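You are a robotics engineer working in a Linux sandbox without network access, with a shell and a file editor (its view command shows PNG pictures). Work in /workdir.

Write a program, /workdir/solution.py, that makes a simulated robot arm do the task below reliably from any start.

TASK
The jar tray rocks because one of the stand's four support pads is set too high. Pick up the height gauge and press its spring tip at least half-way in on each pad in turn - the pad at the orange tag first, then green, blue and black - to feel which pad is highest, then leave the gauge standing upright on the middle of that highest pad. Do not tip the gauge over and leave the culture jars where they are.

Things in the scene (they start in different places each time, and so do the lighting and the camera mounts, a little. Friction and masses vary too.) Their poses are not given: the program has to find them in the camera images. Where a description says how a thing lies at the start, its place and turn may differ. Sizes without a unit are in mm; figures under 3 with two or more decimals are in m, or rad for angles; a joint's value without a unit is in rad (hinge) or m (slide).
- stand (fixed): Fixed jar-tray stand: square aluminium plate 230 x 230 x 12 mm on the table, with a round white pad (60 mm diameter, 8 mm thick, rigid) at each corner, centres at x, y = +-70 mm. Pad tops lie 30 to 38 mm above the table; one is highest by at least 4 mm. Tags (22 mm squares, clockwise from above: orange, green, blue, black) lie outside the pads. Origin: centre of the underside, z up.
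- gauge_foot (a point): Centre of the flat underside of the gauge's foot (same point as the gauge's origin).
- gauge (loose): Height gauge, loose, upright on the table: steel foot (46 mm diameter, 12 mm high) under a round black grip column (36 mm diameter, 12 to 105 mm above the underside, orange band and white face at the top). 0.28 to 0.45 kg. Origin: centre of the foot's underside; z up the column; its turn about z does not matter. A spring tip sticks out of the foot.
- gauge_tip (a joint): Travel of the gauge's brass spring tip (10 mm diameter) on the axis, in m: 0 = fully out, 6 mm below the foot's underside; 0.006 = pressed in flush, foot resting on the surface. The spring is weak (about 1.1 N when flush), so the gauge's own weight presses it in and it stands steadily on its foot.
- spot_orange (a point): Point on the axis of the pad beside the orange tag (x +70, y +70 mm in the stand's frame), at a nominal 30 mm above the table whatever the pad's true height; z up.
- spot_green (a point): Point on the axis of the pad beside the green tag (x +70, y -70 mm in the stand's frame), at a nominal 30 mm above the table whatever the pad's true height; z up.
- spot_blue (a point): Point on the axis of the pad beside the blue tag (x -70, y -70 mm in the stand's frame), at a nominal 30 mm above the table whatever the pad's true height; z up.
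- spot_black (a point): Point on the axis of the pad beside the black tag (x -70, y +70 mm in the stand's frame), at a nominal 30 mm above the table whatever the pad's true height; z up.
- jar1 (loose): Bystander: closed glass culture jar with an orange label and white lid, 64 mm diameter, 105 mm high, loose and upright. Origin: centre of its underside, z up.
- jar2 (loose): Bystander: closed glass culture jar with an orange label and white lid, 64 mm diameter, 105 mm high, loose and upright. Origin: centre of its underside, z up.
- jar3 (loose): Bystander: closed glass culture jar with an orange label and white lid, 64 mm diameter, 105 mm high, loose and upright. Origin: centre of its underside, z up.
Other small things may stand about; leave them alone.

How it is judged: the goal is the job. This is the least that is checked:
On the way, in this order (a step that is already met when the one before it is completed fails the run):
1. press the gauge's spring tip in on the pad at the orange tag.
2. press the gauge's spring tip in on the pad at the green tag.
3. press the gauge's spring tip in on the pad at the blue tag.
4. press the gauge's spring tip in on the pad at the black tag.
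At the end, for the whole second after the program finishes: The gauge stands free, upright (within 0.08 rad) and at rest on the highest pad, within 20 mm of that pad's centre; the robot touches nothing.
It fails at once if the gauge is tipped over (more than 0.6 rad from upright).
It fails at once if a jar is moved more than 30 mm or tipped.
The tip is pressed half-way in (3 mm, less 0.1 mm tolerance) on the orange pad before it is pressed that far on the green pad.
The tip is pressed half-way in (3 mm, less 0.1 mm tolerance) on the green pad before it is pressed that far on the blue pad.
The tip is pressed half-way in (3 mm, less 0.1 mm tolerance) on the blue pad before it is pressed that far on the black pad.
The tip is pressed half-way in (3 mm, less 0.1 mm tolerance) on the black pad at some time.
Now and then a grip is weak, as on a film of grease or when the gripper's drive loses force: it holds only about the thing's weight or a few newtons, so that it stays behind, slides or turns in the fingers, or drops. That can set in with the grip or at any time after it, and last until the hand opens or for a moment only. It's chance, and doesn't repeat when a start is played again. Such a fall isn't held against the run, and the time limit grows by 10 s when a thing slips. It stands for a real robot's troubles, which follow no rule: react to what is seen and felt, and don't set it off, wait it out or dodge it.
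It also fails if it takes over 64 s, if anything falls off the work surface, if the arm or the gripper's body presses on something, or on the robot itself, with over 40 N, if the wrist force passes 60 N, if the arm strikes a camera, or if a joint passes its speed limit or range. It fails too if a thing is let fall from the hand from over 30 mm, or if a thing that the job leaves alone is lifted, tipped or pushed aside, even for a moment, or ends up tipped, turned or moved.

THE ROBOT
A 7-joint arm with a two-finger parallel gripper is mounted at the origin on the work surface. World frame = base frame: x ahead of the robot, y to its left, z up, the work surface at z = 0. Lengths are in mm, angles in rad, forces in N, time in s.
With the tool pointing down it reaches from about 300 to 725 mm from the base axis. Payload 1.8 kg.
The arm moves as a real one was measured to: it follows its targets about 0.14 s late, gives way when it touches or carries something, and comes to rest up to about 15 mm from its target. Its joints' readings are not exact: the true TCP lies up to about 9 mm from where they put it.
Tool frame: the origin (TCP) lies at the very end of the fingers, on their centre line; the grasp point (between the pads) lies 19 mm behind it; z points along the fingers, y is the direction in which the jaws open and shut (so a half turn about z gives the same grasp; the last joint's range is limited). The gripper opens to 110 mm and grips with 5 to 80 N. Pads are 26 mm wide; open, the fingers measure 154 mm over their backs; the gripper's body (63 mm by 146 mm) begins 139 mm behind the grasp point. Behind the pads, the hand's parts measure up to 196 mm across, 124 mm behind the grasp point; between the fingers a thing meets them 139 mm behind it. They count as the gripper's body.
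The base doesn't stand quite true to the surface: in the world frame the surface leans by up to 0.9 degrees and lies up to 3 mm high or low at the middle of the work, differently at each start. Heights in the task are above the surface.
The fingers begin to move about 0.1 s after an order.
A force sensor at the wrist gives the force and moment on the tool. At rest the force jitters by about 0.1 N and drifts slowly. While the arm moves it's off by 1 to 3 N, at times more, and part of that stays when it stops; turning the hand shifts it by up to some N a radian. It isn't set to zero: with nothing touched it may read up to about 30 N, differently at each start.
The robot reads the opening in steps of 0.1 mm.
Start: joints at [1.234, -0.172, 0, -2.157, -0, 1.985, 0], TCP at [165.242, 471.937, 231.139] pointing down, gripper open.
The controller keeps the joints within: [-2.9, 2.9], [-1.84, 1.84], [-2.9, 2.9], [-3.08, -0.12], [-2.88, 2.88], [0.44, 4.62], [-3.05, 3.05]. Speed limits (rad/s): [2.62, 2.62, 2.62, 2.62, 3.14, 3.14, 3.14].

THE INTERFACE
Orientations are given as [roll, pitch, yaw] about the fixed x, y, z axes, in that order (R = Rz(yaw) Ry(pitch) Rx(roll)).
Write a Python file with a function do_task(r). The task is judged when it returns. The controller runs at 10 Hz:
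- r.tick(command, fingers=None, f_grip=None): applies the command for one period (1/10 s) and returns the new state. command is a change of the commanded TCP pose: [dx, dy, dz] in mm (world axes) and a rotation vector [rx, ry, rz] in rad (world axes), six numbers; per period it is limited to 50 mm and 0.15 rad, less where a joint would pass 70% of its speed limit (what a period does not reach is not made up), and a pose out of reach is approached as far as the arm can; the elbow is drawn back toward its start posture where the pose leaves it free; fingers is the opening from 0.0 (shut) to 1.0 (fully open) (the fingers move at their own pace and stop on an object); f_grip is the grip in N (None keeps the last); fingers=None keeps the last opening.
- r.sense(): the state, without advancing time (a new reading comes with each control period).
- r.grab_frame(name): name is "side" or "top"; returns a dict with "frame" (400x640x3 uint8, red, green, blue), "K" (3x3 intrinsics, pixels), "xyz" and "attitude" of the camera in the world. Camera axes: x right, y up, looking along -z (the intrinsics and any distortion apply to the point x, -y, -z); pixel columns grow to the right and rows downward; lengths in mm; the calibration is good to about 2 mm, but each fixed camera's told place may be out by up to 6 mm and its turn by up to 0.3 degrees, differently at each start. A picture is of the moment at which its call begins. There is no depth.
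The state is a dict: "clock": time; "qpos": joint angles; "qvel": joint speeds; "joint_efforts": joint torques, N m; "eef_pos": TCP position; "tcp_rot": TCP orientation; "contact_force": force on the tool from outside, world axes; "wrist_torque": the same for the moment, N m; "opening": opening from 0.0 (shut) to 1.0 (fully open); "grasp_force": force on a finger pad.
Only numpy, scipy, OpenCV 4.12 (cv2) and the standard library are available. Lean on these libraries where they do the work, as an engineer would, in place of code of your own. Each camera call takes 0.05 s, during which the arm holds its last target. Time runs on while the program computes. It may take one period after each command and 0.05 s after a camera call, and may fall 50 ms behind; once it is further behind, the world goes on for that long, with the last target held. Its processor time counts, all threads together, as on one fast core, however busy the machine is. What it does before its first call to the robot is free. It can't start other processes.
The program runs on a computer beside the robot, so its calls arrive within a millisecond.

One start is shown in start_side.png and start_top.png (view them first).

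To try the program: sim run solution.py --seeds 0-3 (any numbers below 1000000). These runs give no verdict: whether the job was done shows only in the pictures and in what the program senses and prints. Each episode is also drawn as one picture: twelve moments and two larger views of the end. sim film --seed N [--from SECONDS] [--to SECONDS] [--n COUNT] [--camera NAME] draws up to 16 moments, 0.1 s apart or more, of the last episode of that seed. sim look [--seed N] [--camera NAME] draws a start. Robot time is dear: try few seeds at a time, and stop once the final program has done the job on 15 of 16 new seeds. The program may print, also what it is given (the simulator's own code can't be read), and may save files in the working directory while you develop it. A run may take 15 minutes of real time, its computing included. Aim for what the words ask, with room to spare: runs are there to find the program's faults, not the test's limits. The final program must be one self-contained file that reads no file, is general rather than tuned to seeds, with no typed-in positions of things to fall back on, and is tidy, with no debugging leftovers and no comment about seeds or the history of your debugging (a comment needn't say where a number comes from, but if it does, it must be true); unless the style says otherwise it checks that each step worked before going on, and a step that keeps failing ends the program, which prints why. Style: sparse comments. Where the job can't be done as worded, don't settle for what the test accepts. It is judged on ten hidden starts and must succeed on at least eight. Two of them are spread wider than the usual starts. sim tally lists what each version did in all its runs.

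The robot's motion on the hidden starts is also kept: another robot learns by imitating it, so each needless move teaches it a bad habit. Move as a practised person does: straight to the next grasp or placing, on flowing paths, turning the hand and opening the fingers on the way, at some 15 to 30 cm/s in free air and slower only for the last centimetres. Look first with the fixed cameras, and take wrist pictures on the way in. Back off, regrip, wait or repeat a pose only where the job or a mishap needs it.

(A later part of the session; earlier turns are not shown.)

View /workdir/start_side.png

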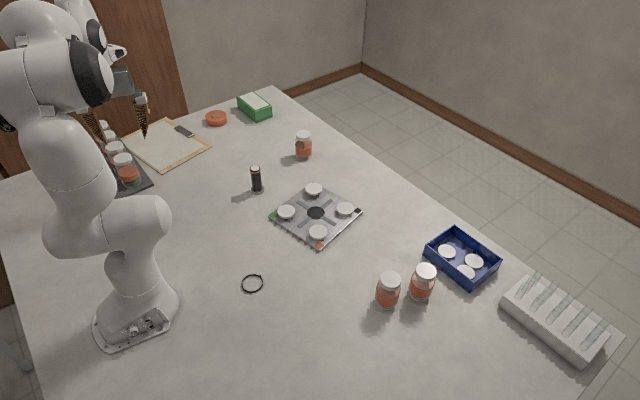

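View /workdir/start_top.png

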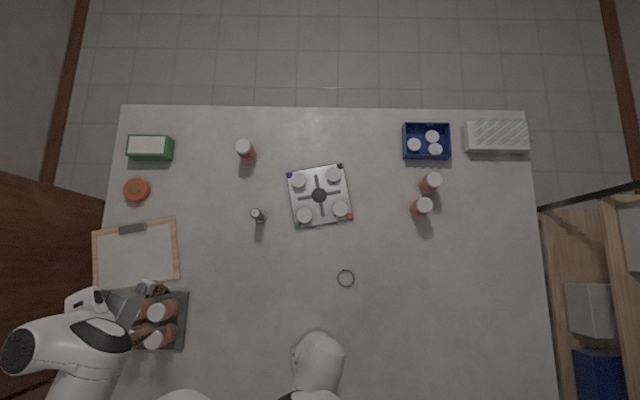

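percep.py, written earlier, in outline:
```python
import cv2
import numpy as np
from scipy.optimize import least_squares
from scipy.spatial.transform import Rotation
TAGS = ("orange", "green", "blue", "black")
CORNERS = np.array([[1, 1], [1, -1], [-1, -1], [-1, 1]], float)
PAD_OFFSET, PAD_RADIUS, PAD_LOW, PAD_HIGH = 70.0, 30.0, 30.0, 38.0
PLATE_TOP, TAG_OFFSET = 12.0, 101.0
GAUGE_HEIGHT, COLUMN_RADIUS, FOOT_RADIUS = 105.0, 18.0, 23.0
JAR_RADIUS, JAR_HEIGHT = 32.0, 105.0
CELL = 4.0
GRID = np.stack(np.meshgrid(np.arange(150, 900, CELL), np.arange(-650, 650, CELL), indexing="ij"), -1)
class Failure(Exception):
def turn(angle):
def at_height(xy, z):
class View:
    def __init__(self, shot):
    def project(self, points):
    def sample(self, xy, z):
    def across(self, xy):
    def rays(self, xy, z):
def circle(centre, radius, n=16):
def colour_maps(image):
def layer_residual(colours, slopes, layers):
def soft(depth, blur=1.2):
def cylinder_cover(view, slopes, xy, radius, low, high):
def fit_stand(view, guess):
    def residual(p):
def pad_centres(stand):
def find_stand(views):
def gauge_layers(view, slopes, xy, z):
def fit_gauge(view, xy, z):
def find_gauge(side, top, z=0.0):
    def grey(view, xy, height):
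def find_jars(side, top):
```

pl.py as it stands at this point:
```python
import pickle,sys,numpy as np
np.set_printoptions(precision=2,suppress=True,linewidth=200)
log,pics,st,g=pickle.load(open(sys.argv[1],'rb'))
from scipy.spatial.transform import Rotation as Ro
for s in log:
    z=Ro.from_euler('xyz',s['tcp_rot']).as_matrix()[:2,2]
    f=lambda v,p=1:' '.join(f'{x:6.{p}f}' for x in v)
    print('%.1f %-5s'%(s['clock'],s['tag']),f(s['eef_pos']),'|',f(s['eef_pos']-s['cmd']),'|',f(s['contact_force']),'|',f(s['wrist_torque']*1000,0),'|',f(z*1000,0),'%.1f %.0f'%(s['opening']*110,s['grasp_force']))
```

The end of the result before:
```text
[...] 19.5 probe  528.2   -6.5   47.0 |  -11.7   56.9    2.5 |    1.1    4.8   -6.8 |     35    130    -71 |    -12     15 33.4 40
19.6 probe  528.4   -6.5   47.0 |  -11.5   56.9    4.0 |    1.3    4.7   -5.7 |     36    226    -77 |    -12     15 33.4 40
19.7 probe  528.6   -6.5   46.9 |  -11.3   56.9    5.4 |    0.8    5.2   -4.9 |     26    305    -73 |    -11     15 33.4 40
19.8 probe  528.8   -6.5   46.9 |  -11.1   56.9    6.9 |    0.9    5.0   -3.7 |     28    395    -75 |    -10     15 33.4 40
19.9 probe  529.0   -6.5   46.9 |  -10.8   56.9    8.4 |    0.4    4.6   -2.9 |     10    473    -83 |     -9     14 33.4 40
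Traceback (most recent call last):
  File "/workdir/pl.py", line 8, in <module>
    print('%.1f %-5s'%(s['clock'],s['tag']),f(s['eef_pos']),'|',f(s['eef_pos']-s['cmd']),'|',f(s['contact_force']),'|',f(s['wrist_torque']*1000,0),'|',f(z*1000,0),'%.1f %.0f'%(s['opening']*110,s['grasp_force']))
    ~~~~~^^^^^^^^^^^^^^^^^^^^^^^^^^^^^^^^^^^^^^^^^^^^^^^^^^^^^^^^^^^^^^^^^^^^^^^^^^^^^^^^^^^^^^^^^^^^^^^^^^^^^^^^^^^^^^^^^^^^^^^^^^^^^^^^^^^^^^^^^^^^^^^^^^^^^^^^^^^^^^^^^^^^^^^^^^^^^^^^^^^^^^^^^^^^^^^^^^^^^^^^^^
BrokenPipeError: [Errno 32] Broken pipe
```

View /workdir/pics/film_22_1.png

```bash
cd /workdir; cat > vp.py <<'E'
import pickle,sys
from percep import *
rows=[]
for fn in sys.argv[1:]:
  log,pics,st,g=pickle.load(open(fn,'rb'))
  for cam in (2,3):
    row=[]
    for p in [pics[i] for i in (0,1,2,4,6)]:
        v=View(p[cam]); c=v.project(p[1]['eef_pos']); u0,v0=int(c[0])-32,int(c[1])-45
        f=cv2.resize(p[cam]['frame'][v0:v0+72,u0:u0+64,::-1],None,fx=5,fy=5,interpolation=cv2.INTER_CUBIC)
        R=Rotation.from_euler('xyz',p[1]['tcp_rot']).as_matrix()
        for k in(-1,0,1):
            q=(v.project(p[1]['eef_pos']+k*R[:,1]*p[1]['opening']*55)-[u0,v0]+.5)*5
            cv2.circle(f,(int(q[0]),int(q[1])),2,(0,255,0),-1)
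        row.append(f)
    rows.append(np.hstack(row))
cv2.imwrite('v.png',np.vstack(rows))
E
python3 vp.py data/e296883.pkl data/e292938.pkl; python3 pl.py data/e292938.pkl | sed -n '35,140p'
```

View /workdir/v.png

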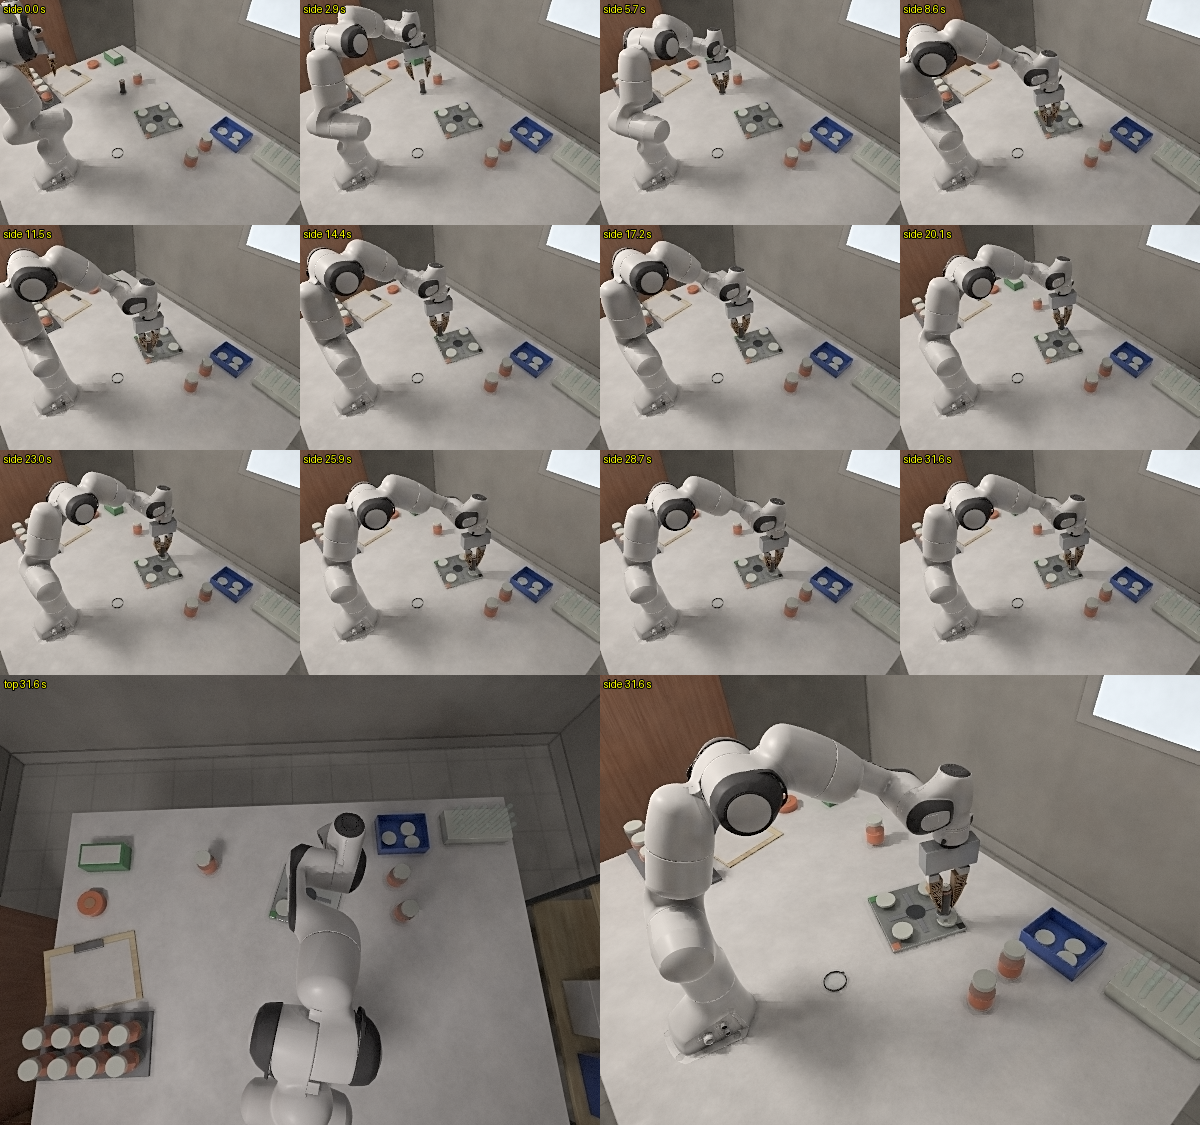

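```text
3.8 down   565.0  287.8   43.2 |   -0.7   -1.9    3.2 |    1.5   -4.5   -2.6 |    -26     -2    -52 |     -2    -16 82.4 0
3.9 w      565.0  288.0   37.9 |   -0.7   -1.7   -2.1 |    0.2   -4.2   -2.8 |    -26    -16    -46 |     -3    -15 82.4 0
4.0 w      564.9  288.4   36.7 |   -0.8   -1.3   -3.3 |    0.4   -4.2   -2.0 |    -41     24    -52 |     -4    -13 82.4 0
4.1 w      565.1  288.9   36.6 |   -0.6   -0.8   -3.4 |    0.5   -4.2   -2.0 |    -38    -22    -49 |     -4    -11 82.4 0
4.2 w      565.0  289.4   36.5 |   -0.7   -0.3   -3.5 |    0.7   -4.5   -2.0 |    -42    -13    -53 |     -5     -9 82.4 0
4.3 w      564.8  289.8   36.3 |   -0.9    0.1   -3.7 |    0.7   -4.2   -1.9 |    -45     -8    -47 |     -5     -8 82.4 0
4.5 close  564.6  290.3   36.2 |   -1.1    0.6   -3.8 |    0.7   -4.2   -1.6 |    -57    -17    -52 |     -7     -5 82.4 0
4.6 close  564.5  290.6   36.1 |   -1.2    0.9   -3.9 |    1.0   -4.5   -1.9 |    -54    -29    -54 |     -7     -4 56.7 0
4.7 close  565.7  290.7   36.4 |   -0.0    1.0   -3.6 |    0.9   -5.2   -1.9 |   -341   -197    -50 |     -4     -3 33.4 40
4.8 close  565.7  290.7   36.4 |   -0.0    1.0   -3.6 |    0.6   -4.6    0.9 |   -276    -20    -51 |     -5     -2 33.4 40
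4.9 close  565.7  290.7   36.4 |    0.0    1.0   -3.6 |    0.5   -4.8    0.8 |   -282    -36    -57 |     -5     -1 33.4 40
5.0 close  565.7  290.6   36.4 |    0.0    0.9   -3.6 |    0.4   -5.0    0.7 |   -282    -39    -68 |     -5     -1 33.4 40
5.1 close  565.7  290.6   36.4 |    0.0    0.9   -3.6 |    0.6   -4.5    0.3 |   -289    -44    -67 |     -5     -1 33.4 40
5.2 close  565.7  290.6   36.4 |    0.0    0.9   -3.6 |    0.6   -4.7    0.6 |   -299    -46    -65 |     -6     -0 33.4 40
5.3 close  565.7  290.6   36.4 |    0.0    0.9   -3.6 |    0.6   -4.9    0.7 |   -303    -46    -65 |     -6     -0 33.4 40
5.4 close  565.8  290.6   36.4 |    0.0    0.9   -3.6 |    0.5   -4.9    0.6 |   -296    -46    -66 |     -6     -0 33.4 40
5.6 lift   565.8  290.6   36.4 |    0.1    0.9   -6.9 |    0.7   -4.6   -0.6 |   -258   -119    -58 |     -6      0 33.4 40
5.7 lift   565.8  290.6   36.6 |    0.1    0.9  -15.3 |    1.0   -4.5   -4.1 |   -153   -173    -46 |     -6      0 33.4 40
5.8 lift   565.7  290.9   37.2 |   -0.0    1.2  -26.4 |    1.0   -4.4   -6.0 |   -106    -92    -50 |     -6      1 33.4 40
5.9 lift   565.0  291.2   41.4 |   -0.7    1.5  -35.0 |    0.1   -3.9   -7.4 |    -89    -48    -48 |     -8      1 33.4 40
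6.0 lift   564.3  291.6   50.4 |   -1.5    1.9  -37.7 |   -0.5   -5.4   -6.6 |    -87     -6    -49 |    -11      0 33.4 40
6.1 lift   564.3  292.1   62.8 |   -1.4    2.4  -33.9 |    0.4   -3.8   -6.0 |    -73    -28    -52 |    -12      1 33.4 40
6.2 lift   564.7  292.6   75.3 |   -1.0    2.9  -24.7 |    0.3   -3.3   -5.0 |    -67    -45    -47 |    -10      3 33.4 40
6.3 w      565.0  292.7   84.1 |   -0.7    3.0  -15.9 |    1.1   -4.4   -5.5 |    -84    -29    -44 |     -8      6 33.4 40
6.4 w      564.9  292.6   87.5 |   -0.8    2.9  -12.5 |    0.6   -4.1   -5.0 |   -109    -12    -56 |     -6      7 33.4 40
6.5 w      564.6  292.3   87.6 |   -1.1    2.6  -12.4 |    0.7   -4.6   -6.0 |   -123     19    -52 |     -7      6 33.4 40
6.6 w      564.3  292.2   87.5 |   -1.4    2.5  -12.5 |    0.9   -4.1   -6.5 |    -89    -32    -56 |     -8      6 33.4 40
6.7 w      564.2  292.2   87.5 |   -1.5    2.5  -12.5 |    0.6   -4.5   -6.3 |   -101    -19    -48 |     -8      6 33.4 40
6.9 go     564.3  291.9   87.4 |    0.2    9.9  -12.6 |    0.5   -3.8   -6.4 |     -4     17    -53 |     -9      6 33.4 40
7.0 go     565.0  288.6   86.9 |    5.3   27.9  -13.1 |    0.6   -2.5   -5.9 |    252    -93    -52 |    -10      4 33.4 40
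7.1 go     564.3  276.5   84.9 |   11.2   47.9  -15.1 |    0.3   -0.6   -5.7 |    401    -66    -50 |    -15      0 33.4 40
7.2 go     562.8  252.2   82.8 |   18.0   63.9  -17.2 |   -0.4    0.1   -7.6 |    479   -106    -62 |    -18     -2 33.4 40
7.3 go     560.1  214.2   81.9 |   24.8   71.7  -18.1 |    1.0   -4.2   -7.7 |    362   -174    -62 |    -20     -5 33.4 40
7.4 go     554.9  165.6   82.6 |   29.6   71.6  -17.4 |    0.7   -4.7   -6.1 |    162   -213    -46 |    -22     -7 33.4 40
7.5 go     546.3  111.5   84.3 |   31.0   65.9  -15.7 |    1.6   -5.6   -4.0 |    -38   -209    -54 |    -24     -9 33.4 40
7.6 go     534.4   57.3   86.1 |   28.6   57.4  -13.9 |    0.7   -5.1   -6.6 |   -211   -157    -45 |    -25     -9 33.4 40
7.7 go     520.8    7.1   87.5 |   23.3   47.6  -12.5 |   -0.1   -7.2   -5.2 |   -336    -94    -45 |    -27     -7 33.4 40
7.8 go     507.3  -35.9   88.2 |   16.5   36.7  -11.8 |   -1.5   -6.9   -3.4 |   -417    -26    -42 |    -27     -4 33.4 40
7.9 go     496.0  -69.9   88.4 |    9.5   24.0  -11.6 |   -0.7   -6.6   -5.5 |   -501     27    -42 |    -27     -0 33.4 40
8.0 go     488.0  -93.3   88.2 |    3.1    8.3  -11.8 |   -1.2   -6.4   -5.3 |   -589     63    -45 |    -27      2 33.4 40
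8.1 w      483.9 -104.7   87.9 |   -1.0   -3.1  -12.1 |   -0.8   -6.3   -5.7 |   -508     31    -43 |    -27      4 33.4 40
8.2 w      483.1 -106.4   87.5 |   -1.8   -4.8  -12.5 |    0.5   -4.7   -6.5 |   -311    -39    -48 |    -27      4 33.4 40
8.3 w      483.8 -103.1   87.4 |   -1.1   -1.5  -12.6 |    0.0   -3.7   -5.5 |   -124    -98    -50 |    -27      4 33.4 40
8.4 w      484.7  -99.4   87.4 |   -0.2    2.2  -12.6 |    1.2   -4.0   -5.8 |    -42   -115    -55 |    -27      4 33.4 40
8.6 probe  485.1  -97.7   87.3 |    0.2    3.9  -11.2 |    0.5   -3.8   -6.4 |    -96   -105    -58 |    -26      4 33.4 40
8.7 probe  485.0  -98.4   87.0 |    0.1    3.2  -10.0 |    0.6   -4.4   -6.3 |   -130   -102    -54 |    -25      4 33.4 40
8.8 probe  484.7  -98.9   86.3 |   -0.2    2.7   -9.2 |    0.7   -4.5   -6.3 |   -138    -99    -47 |    -25      4 33.4 40
8.9 probe  484.2  -99.0   85.3 |   -0.7    2.6   -8.7 |    0.5   -4.5   -6.3 |   -126    -90    -52 |    -24      4 33.4 40
9.0 probe  483.7  -98.9   84.2 |   -1.2    2.7   -8.3 |    0.6   -4.5   -6.3 |   -128    -86    -48 |    -23      4 33.4 40
9.1 probe  483.3  -98.7   83.3 |   -1.6    2.9   -7.7 |    0.6   -4.5   -6.2 |   -123    -92    -47 |    -23      4 33.4 40
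9.2 probe  482.9  -98.5   82.3 |   -2.0    3.1   -7.2 |    0.9   -4.2   -5.8 |   -121    -85    -50 |    -22      3 33.4 40
9.3 probe  482.5  -98.4   81.4 |   -2.4    3.2   -6.6 |    0.9   -4.0   -6.0 |   -112    -85    -57 |    -22      3 33.4 40
9.4 probe  482.2  -98.3   80.6 |   -2.7    3.3   -5.9 |    0.6   -4.2   -6.3 |   -115    -72    -46 |    -21      3 33.4 40
9.5 probe  482.0  -98.3   79.8 |   -2.9    3.3   -5.2 |    0.8   -4.3   -6.1 |   -121    -97    -47 |    -20      3 33.4 40
9.6 probe  481.9  -98.2   79.1 |   -3.0    3.4   -4.4 |    0.8   -4.1   -5.5 |   -118   -107    -53 |    -19      3 33.4 40
9.7 probe  481.8  -98.2   78.5 |   -3.1    3.4   -3.5 |    1.0   -4.4   -5.3 |   -131   -111    -60 |    -17      3 33.4 40
9.8 probe  481.7  -98.2   77.8 |   -3.2    3.4   -2.7 |    0.6   -4.6   -4.8 |   -119   -109    -50 |    -16      2 33.4 40
9.9 probe  481.6  -98.2   77.0 |   -3.2    3.4   -2.0 |    0.6   -4.5   -5.3 |    -98   -108    -56 |    -15      2 33.4 40
10.0 probe  481.6  -98.2   75.9 |   -3.3    3.4   -1.6 |    0.9   -4.2   -5.3 |    -89    -82    -50 |    -15      2 33.4 40
10.1 probe  481.6  -98.2   74.8 |   -3.3    3.4   -1.2 |   -0.8   -3.4    2.2 |    221    466    -47 |    -14      2 33.4 40
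10.2 probe  481.9  -98.1   74.8 |   -3.0    3.4    0.3 |    0.1   -4.2   -1.9 |    -18    249    -52 |    -14      2 33.4 40
10.3 probe  481.9  -98.2   74.8 |   -3.0    3.4    1.8 |   -0.1   -4.2   -1.3 |    -23    291    -64 |    -14      2 33.4 40
10.4 probe  482.1  -98.2   74.7 |   -2.8    3.4    3.2 |   -0.2   -3.9   -0.6 |    -21    355    -62 |    -13      1 33.4 40
10.5 probe  482.4  -98.3   74.7 |   -2.5    3.3    4.7 |   -0.5   -4.0    0.5 |    -19    423    -62 |    -12      1 33.4 40
10.6 probe  482.7  -98.3   74.7 |   -2.2    3.3    6.2 |   -0.4   -4.0    1.4 |    -16    505    -54 |    -10      1 33.4 40
10.7 probe  483.0  -98.4   74.6 |   -1.8    3.2    7.6 |   -1.0   -3.9    2.5 |     -6    577    -65 |     -9      1 33.4 40
10.8 probe  483.3  -98.4   74.6 |   -1.5    3.2    9.1 |   -1.4   -3.7    3.2 |     -7    648    -65 |     -8      1 33.4 40
10.9 probe  483.7  -98.4   74.5 |   -1.2    3.1   10.5 |   -1.2   -3.7    4.5 |     -0    731    -73 |     -7      0 33.4 40
11.0 probe  484.0  -98.5   74.5 |   -0.9    3.1   12.0 |   -1.5   -4.0    5.2 |     -5    805    -74 |     -6      0 33.4 40
11.1 probe  484.3  -98.5   74.5 |   -0.6    3.1   13.5 |   -1.8   -3.7    6.3 |     -2    894    -76 |     -5      0 33.4 40
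11.2 hold   484.6  -98.6   74.5 |   -0.3    3.0   13.5 |   -1.6   -3.6    6.4 |     -7    913    -78 |     -4     -0 33.4 40
11.3 hold   484.6  -98.6   74.5 |   -0.2    3.0   13.5 |   -1.9   -3.6    6.2 |     -5    917    -75 |     -3     -0 33.4 40
11.4 hold   484.6  -98.6   74.5 |   -0.2    3.0   13.5 |   -1.7   -3.7    6.5 |     -8    930    -80 |     -3     -0 33.4 40
11.5 hold   484.6  -98.6   74.5 |   -0.2    3.0   13.5 |   -1.8   -3.7    6.4 |    -18    935    -72 |     -3     -0 33.4 40
11.7 up     484.6  -98.6   74.5 |   -0.2    3.0   10.6 |   -1.8   -3.9    6.7 |    -20    950    -76 |     -3      0 33.4 40
11.8 up     484.6  -98.6   74.5 |   -0.2    3.0    3.3 |   -1.8   -3.8    6.6 |    -16    941    -71 |     -3      0 33.4 40
11.9 up     484.7  -98.6   74.6 |   -0.2    3.0   -5.9 |   -0.9   -3.8    2.2 |    -50    577    -65 |     -3      0 33.4 40
12.0 up     484.7  -98.7   74.7 |   -0.2    2.9  -15.2 |    1.2   -4.9   -4.6 |   -155    -79    -56 |     -3      0 33.4 40
12.1 up     484.3  -98.7   75.4 |   -0.6    2.9  -21.7 |    1.3   -4.0   -6.4 |   -135    -75    -52 |     -6      1 33.4 40
12.2 up     483.9  -98.5   78.0 |   -0.9    3.1  -22.0 |    0.7   -3.9   -5.7 |   -138    -44    -51 |    -10      2 33.4 40
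12.3 go     484.2  -98.3   81.4 |   -1.6    0.7  -18.6 |    1.0   -4.5   -5.6 |   -156    -28    -52 |    -11      2 33.4 40
12.4 go     484.8  -96.9   83.7 |   -3.4   -5.2  -16.3 |    0.7   -5.5   -5.4 |   -235    -17    -56 |    -10      3 33.4 40
12.5 go     486.0  -92.8   84.5 |   -5.9  -11.9  -15.5 |    0.1   -5.1   -5.3 |   -259    -32    -43 |    -10      2 33.4 40
12.6 go     487.8  -85.1   84.9 |   -8.7  -17.9  -15.1 |    0.4   -4.7   -5.8 |   -244      3    -55 |     -9      2 33.4 40
12.7 go     490.6  -74.0   85.8 |  -11.2  -22.3  -14.2 |   -0.0   -5.4   -4.5 |   -230      0    -47 |     -8      2 33.4 40
12.8 go     494.2  -59.9   87.5 |  -13.1  -24.7  -12.5 |    0.9   -5.4   -6.1 |   -213     -7    -58 |     -6      1 33.4 40
12.9 go     498.3  -43.5   89.8 |  -14.5  -24.7  -10.2 |    2.7   -4.3   -5.7 |   -151      4    -47 |     -3      1 33.4 40
13.0 go     502.9  -26.1   91.8 |  -15.1  -22.8   -8.2 |    0.4   -5.5   -4.7 |    -85      1    -53 |     -1      1 33.4 40
13.1 go     507.7   -9.4   92.9 |  -15.0  -19.7   -7.1 |    0.0   -2.9   -5.6 |    -38     -1    -43 |      0      1 33.4 40
13.2 go     512.3    5.5   93.0 |  -14.0  -15.7   -7.0 |    0.7   -3.7   -5.0 |     -3    -21    -51 |      1      2 33.4 40
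13.3 go     516.4   17.7   92.4 |  -12.4  -10.8   -7.6 |    1.6   -2.7   -5.8 |     17    -31    -41 |      0      3 33.4 40
13.4 go     519.6   26.2   91.6 |  -10.0   -4.8   -8.4 |    0.9   -3.8   -6.4 |     52    -51    -52 |     -1      4 33.4 40
13.5 w      521.8   30.6   90.8 |   -7.9   -0.5   -9.2 |    0.5   -3.5   -6.2 |     21    -60    -65 |     -2      4 33.4 40
13.6 w      522.7   31.4   90.3 |   -6.9    0.3   -9.7 |    0.8   -4.8   -6.3 |   -152    -46    -57 |     -2      4 33.4 40
13.7 w      522.9   31.3   90.1 |   -6.7    0.3   -9.9 |    0.7   -4.4   -6.5 |   -118    -24    -43 |     -3      4 33.4 40
13.8 w      522.9   31.2   90.2 |   -6.8    0.2   -9.8 |    0.7   -4.4   -6.2 |   -107    -14    -59 |     -3      4 33.4 40
14.0 probe  522.9   30.9   90.2 |   -6.8   -0.2   -8.3 |    0.8   -4.3   -6.2 |   -111    -15    -52 |     -3      4 33.4 40
14.1 probe  522.8   30.6   90.0 |   -6.8   -0.4   -7.0 |    0.4   -4.1   -6.0 |   -118    -21    -43 |     -4      4 33.4 40
14.2 probe  522.5   30.4   89.3 |   -7.1   -0.7   -6.2 |    1.0   -4.3   -5.6 |   -114    -27    -55 |     -5      4 33.4 40
14.3 probe  521.9   30.1   88.1 |   -7.7   -1.0   -5.9 |    0.7   -4.4   -6.0 |   -120    -31    -48 |     -7      4 33.4 40
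14.4 probe  521.3   30.0   86.6 |   -8.4   -1.1   -5.9 |    0.7   -4.2   -5.8 |   -119    -34    -47 |    -10      4 33.4 40
14.5 probe  520.5   30.0   85.1 |   -9.1   -1.1   -5.9 |    0.4   -3.7   -6.8 |   -116    -54    -50 |    -13      4 33.4 40
14.6 probe  519.9   30.0   83.7 |   -9.7   -1.1   -5.8 |    0.9   -4.0   -6.3 |   -112    -43    -47 |    -16      4 33.4 40
14.7 probe  519.9   30.0   82.4 |   -9.8   -1.0   -5.6 |    1.1   -4.3   -6.1 |   -108    -53    -52 |    -17      4 33.4 40
14.8 probe  520.1   30.1   81.1 |   -9.5   -1.0   -5.4 |    0.8   -4.3   -6.2 |   -106    -62    -53 |    -17      4 33.4 40
14.9 probe  520.4   30.1   79.7 |   -9.2   -0.9   -5.3 |    0.7   -4.4   -6.1 |   -117    -63    -52 |    -17      4 33.4 40
```

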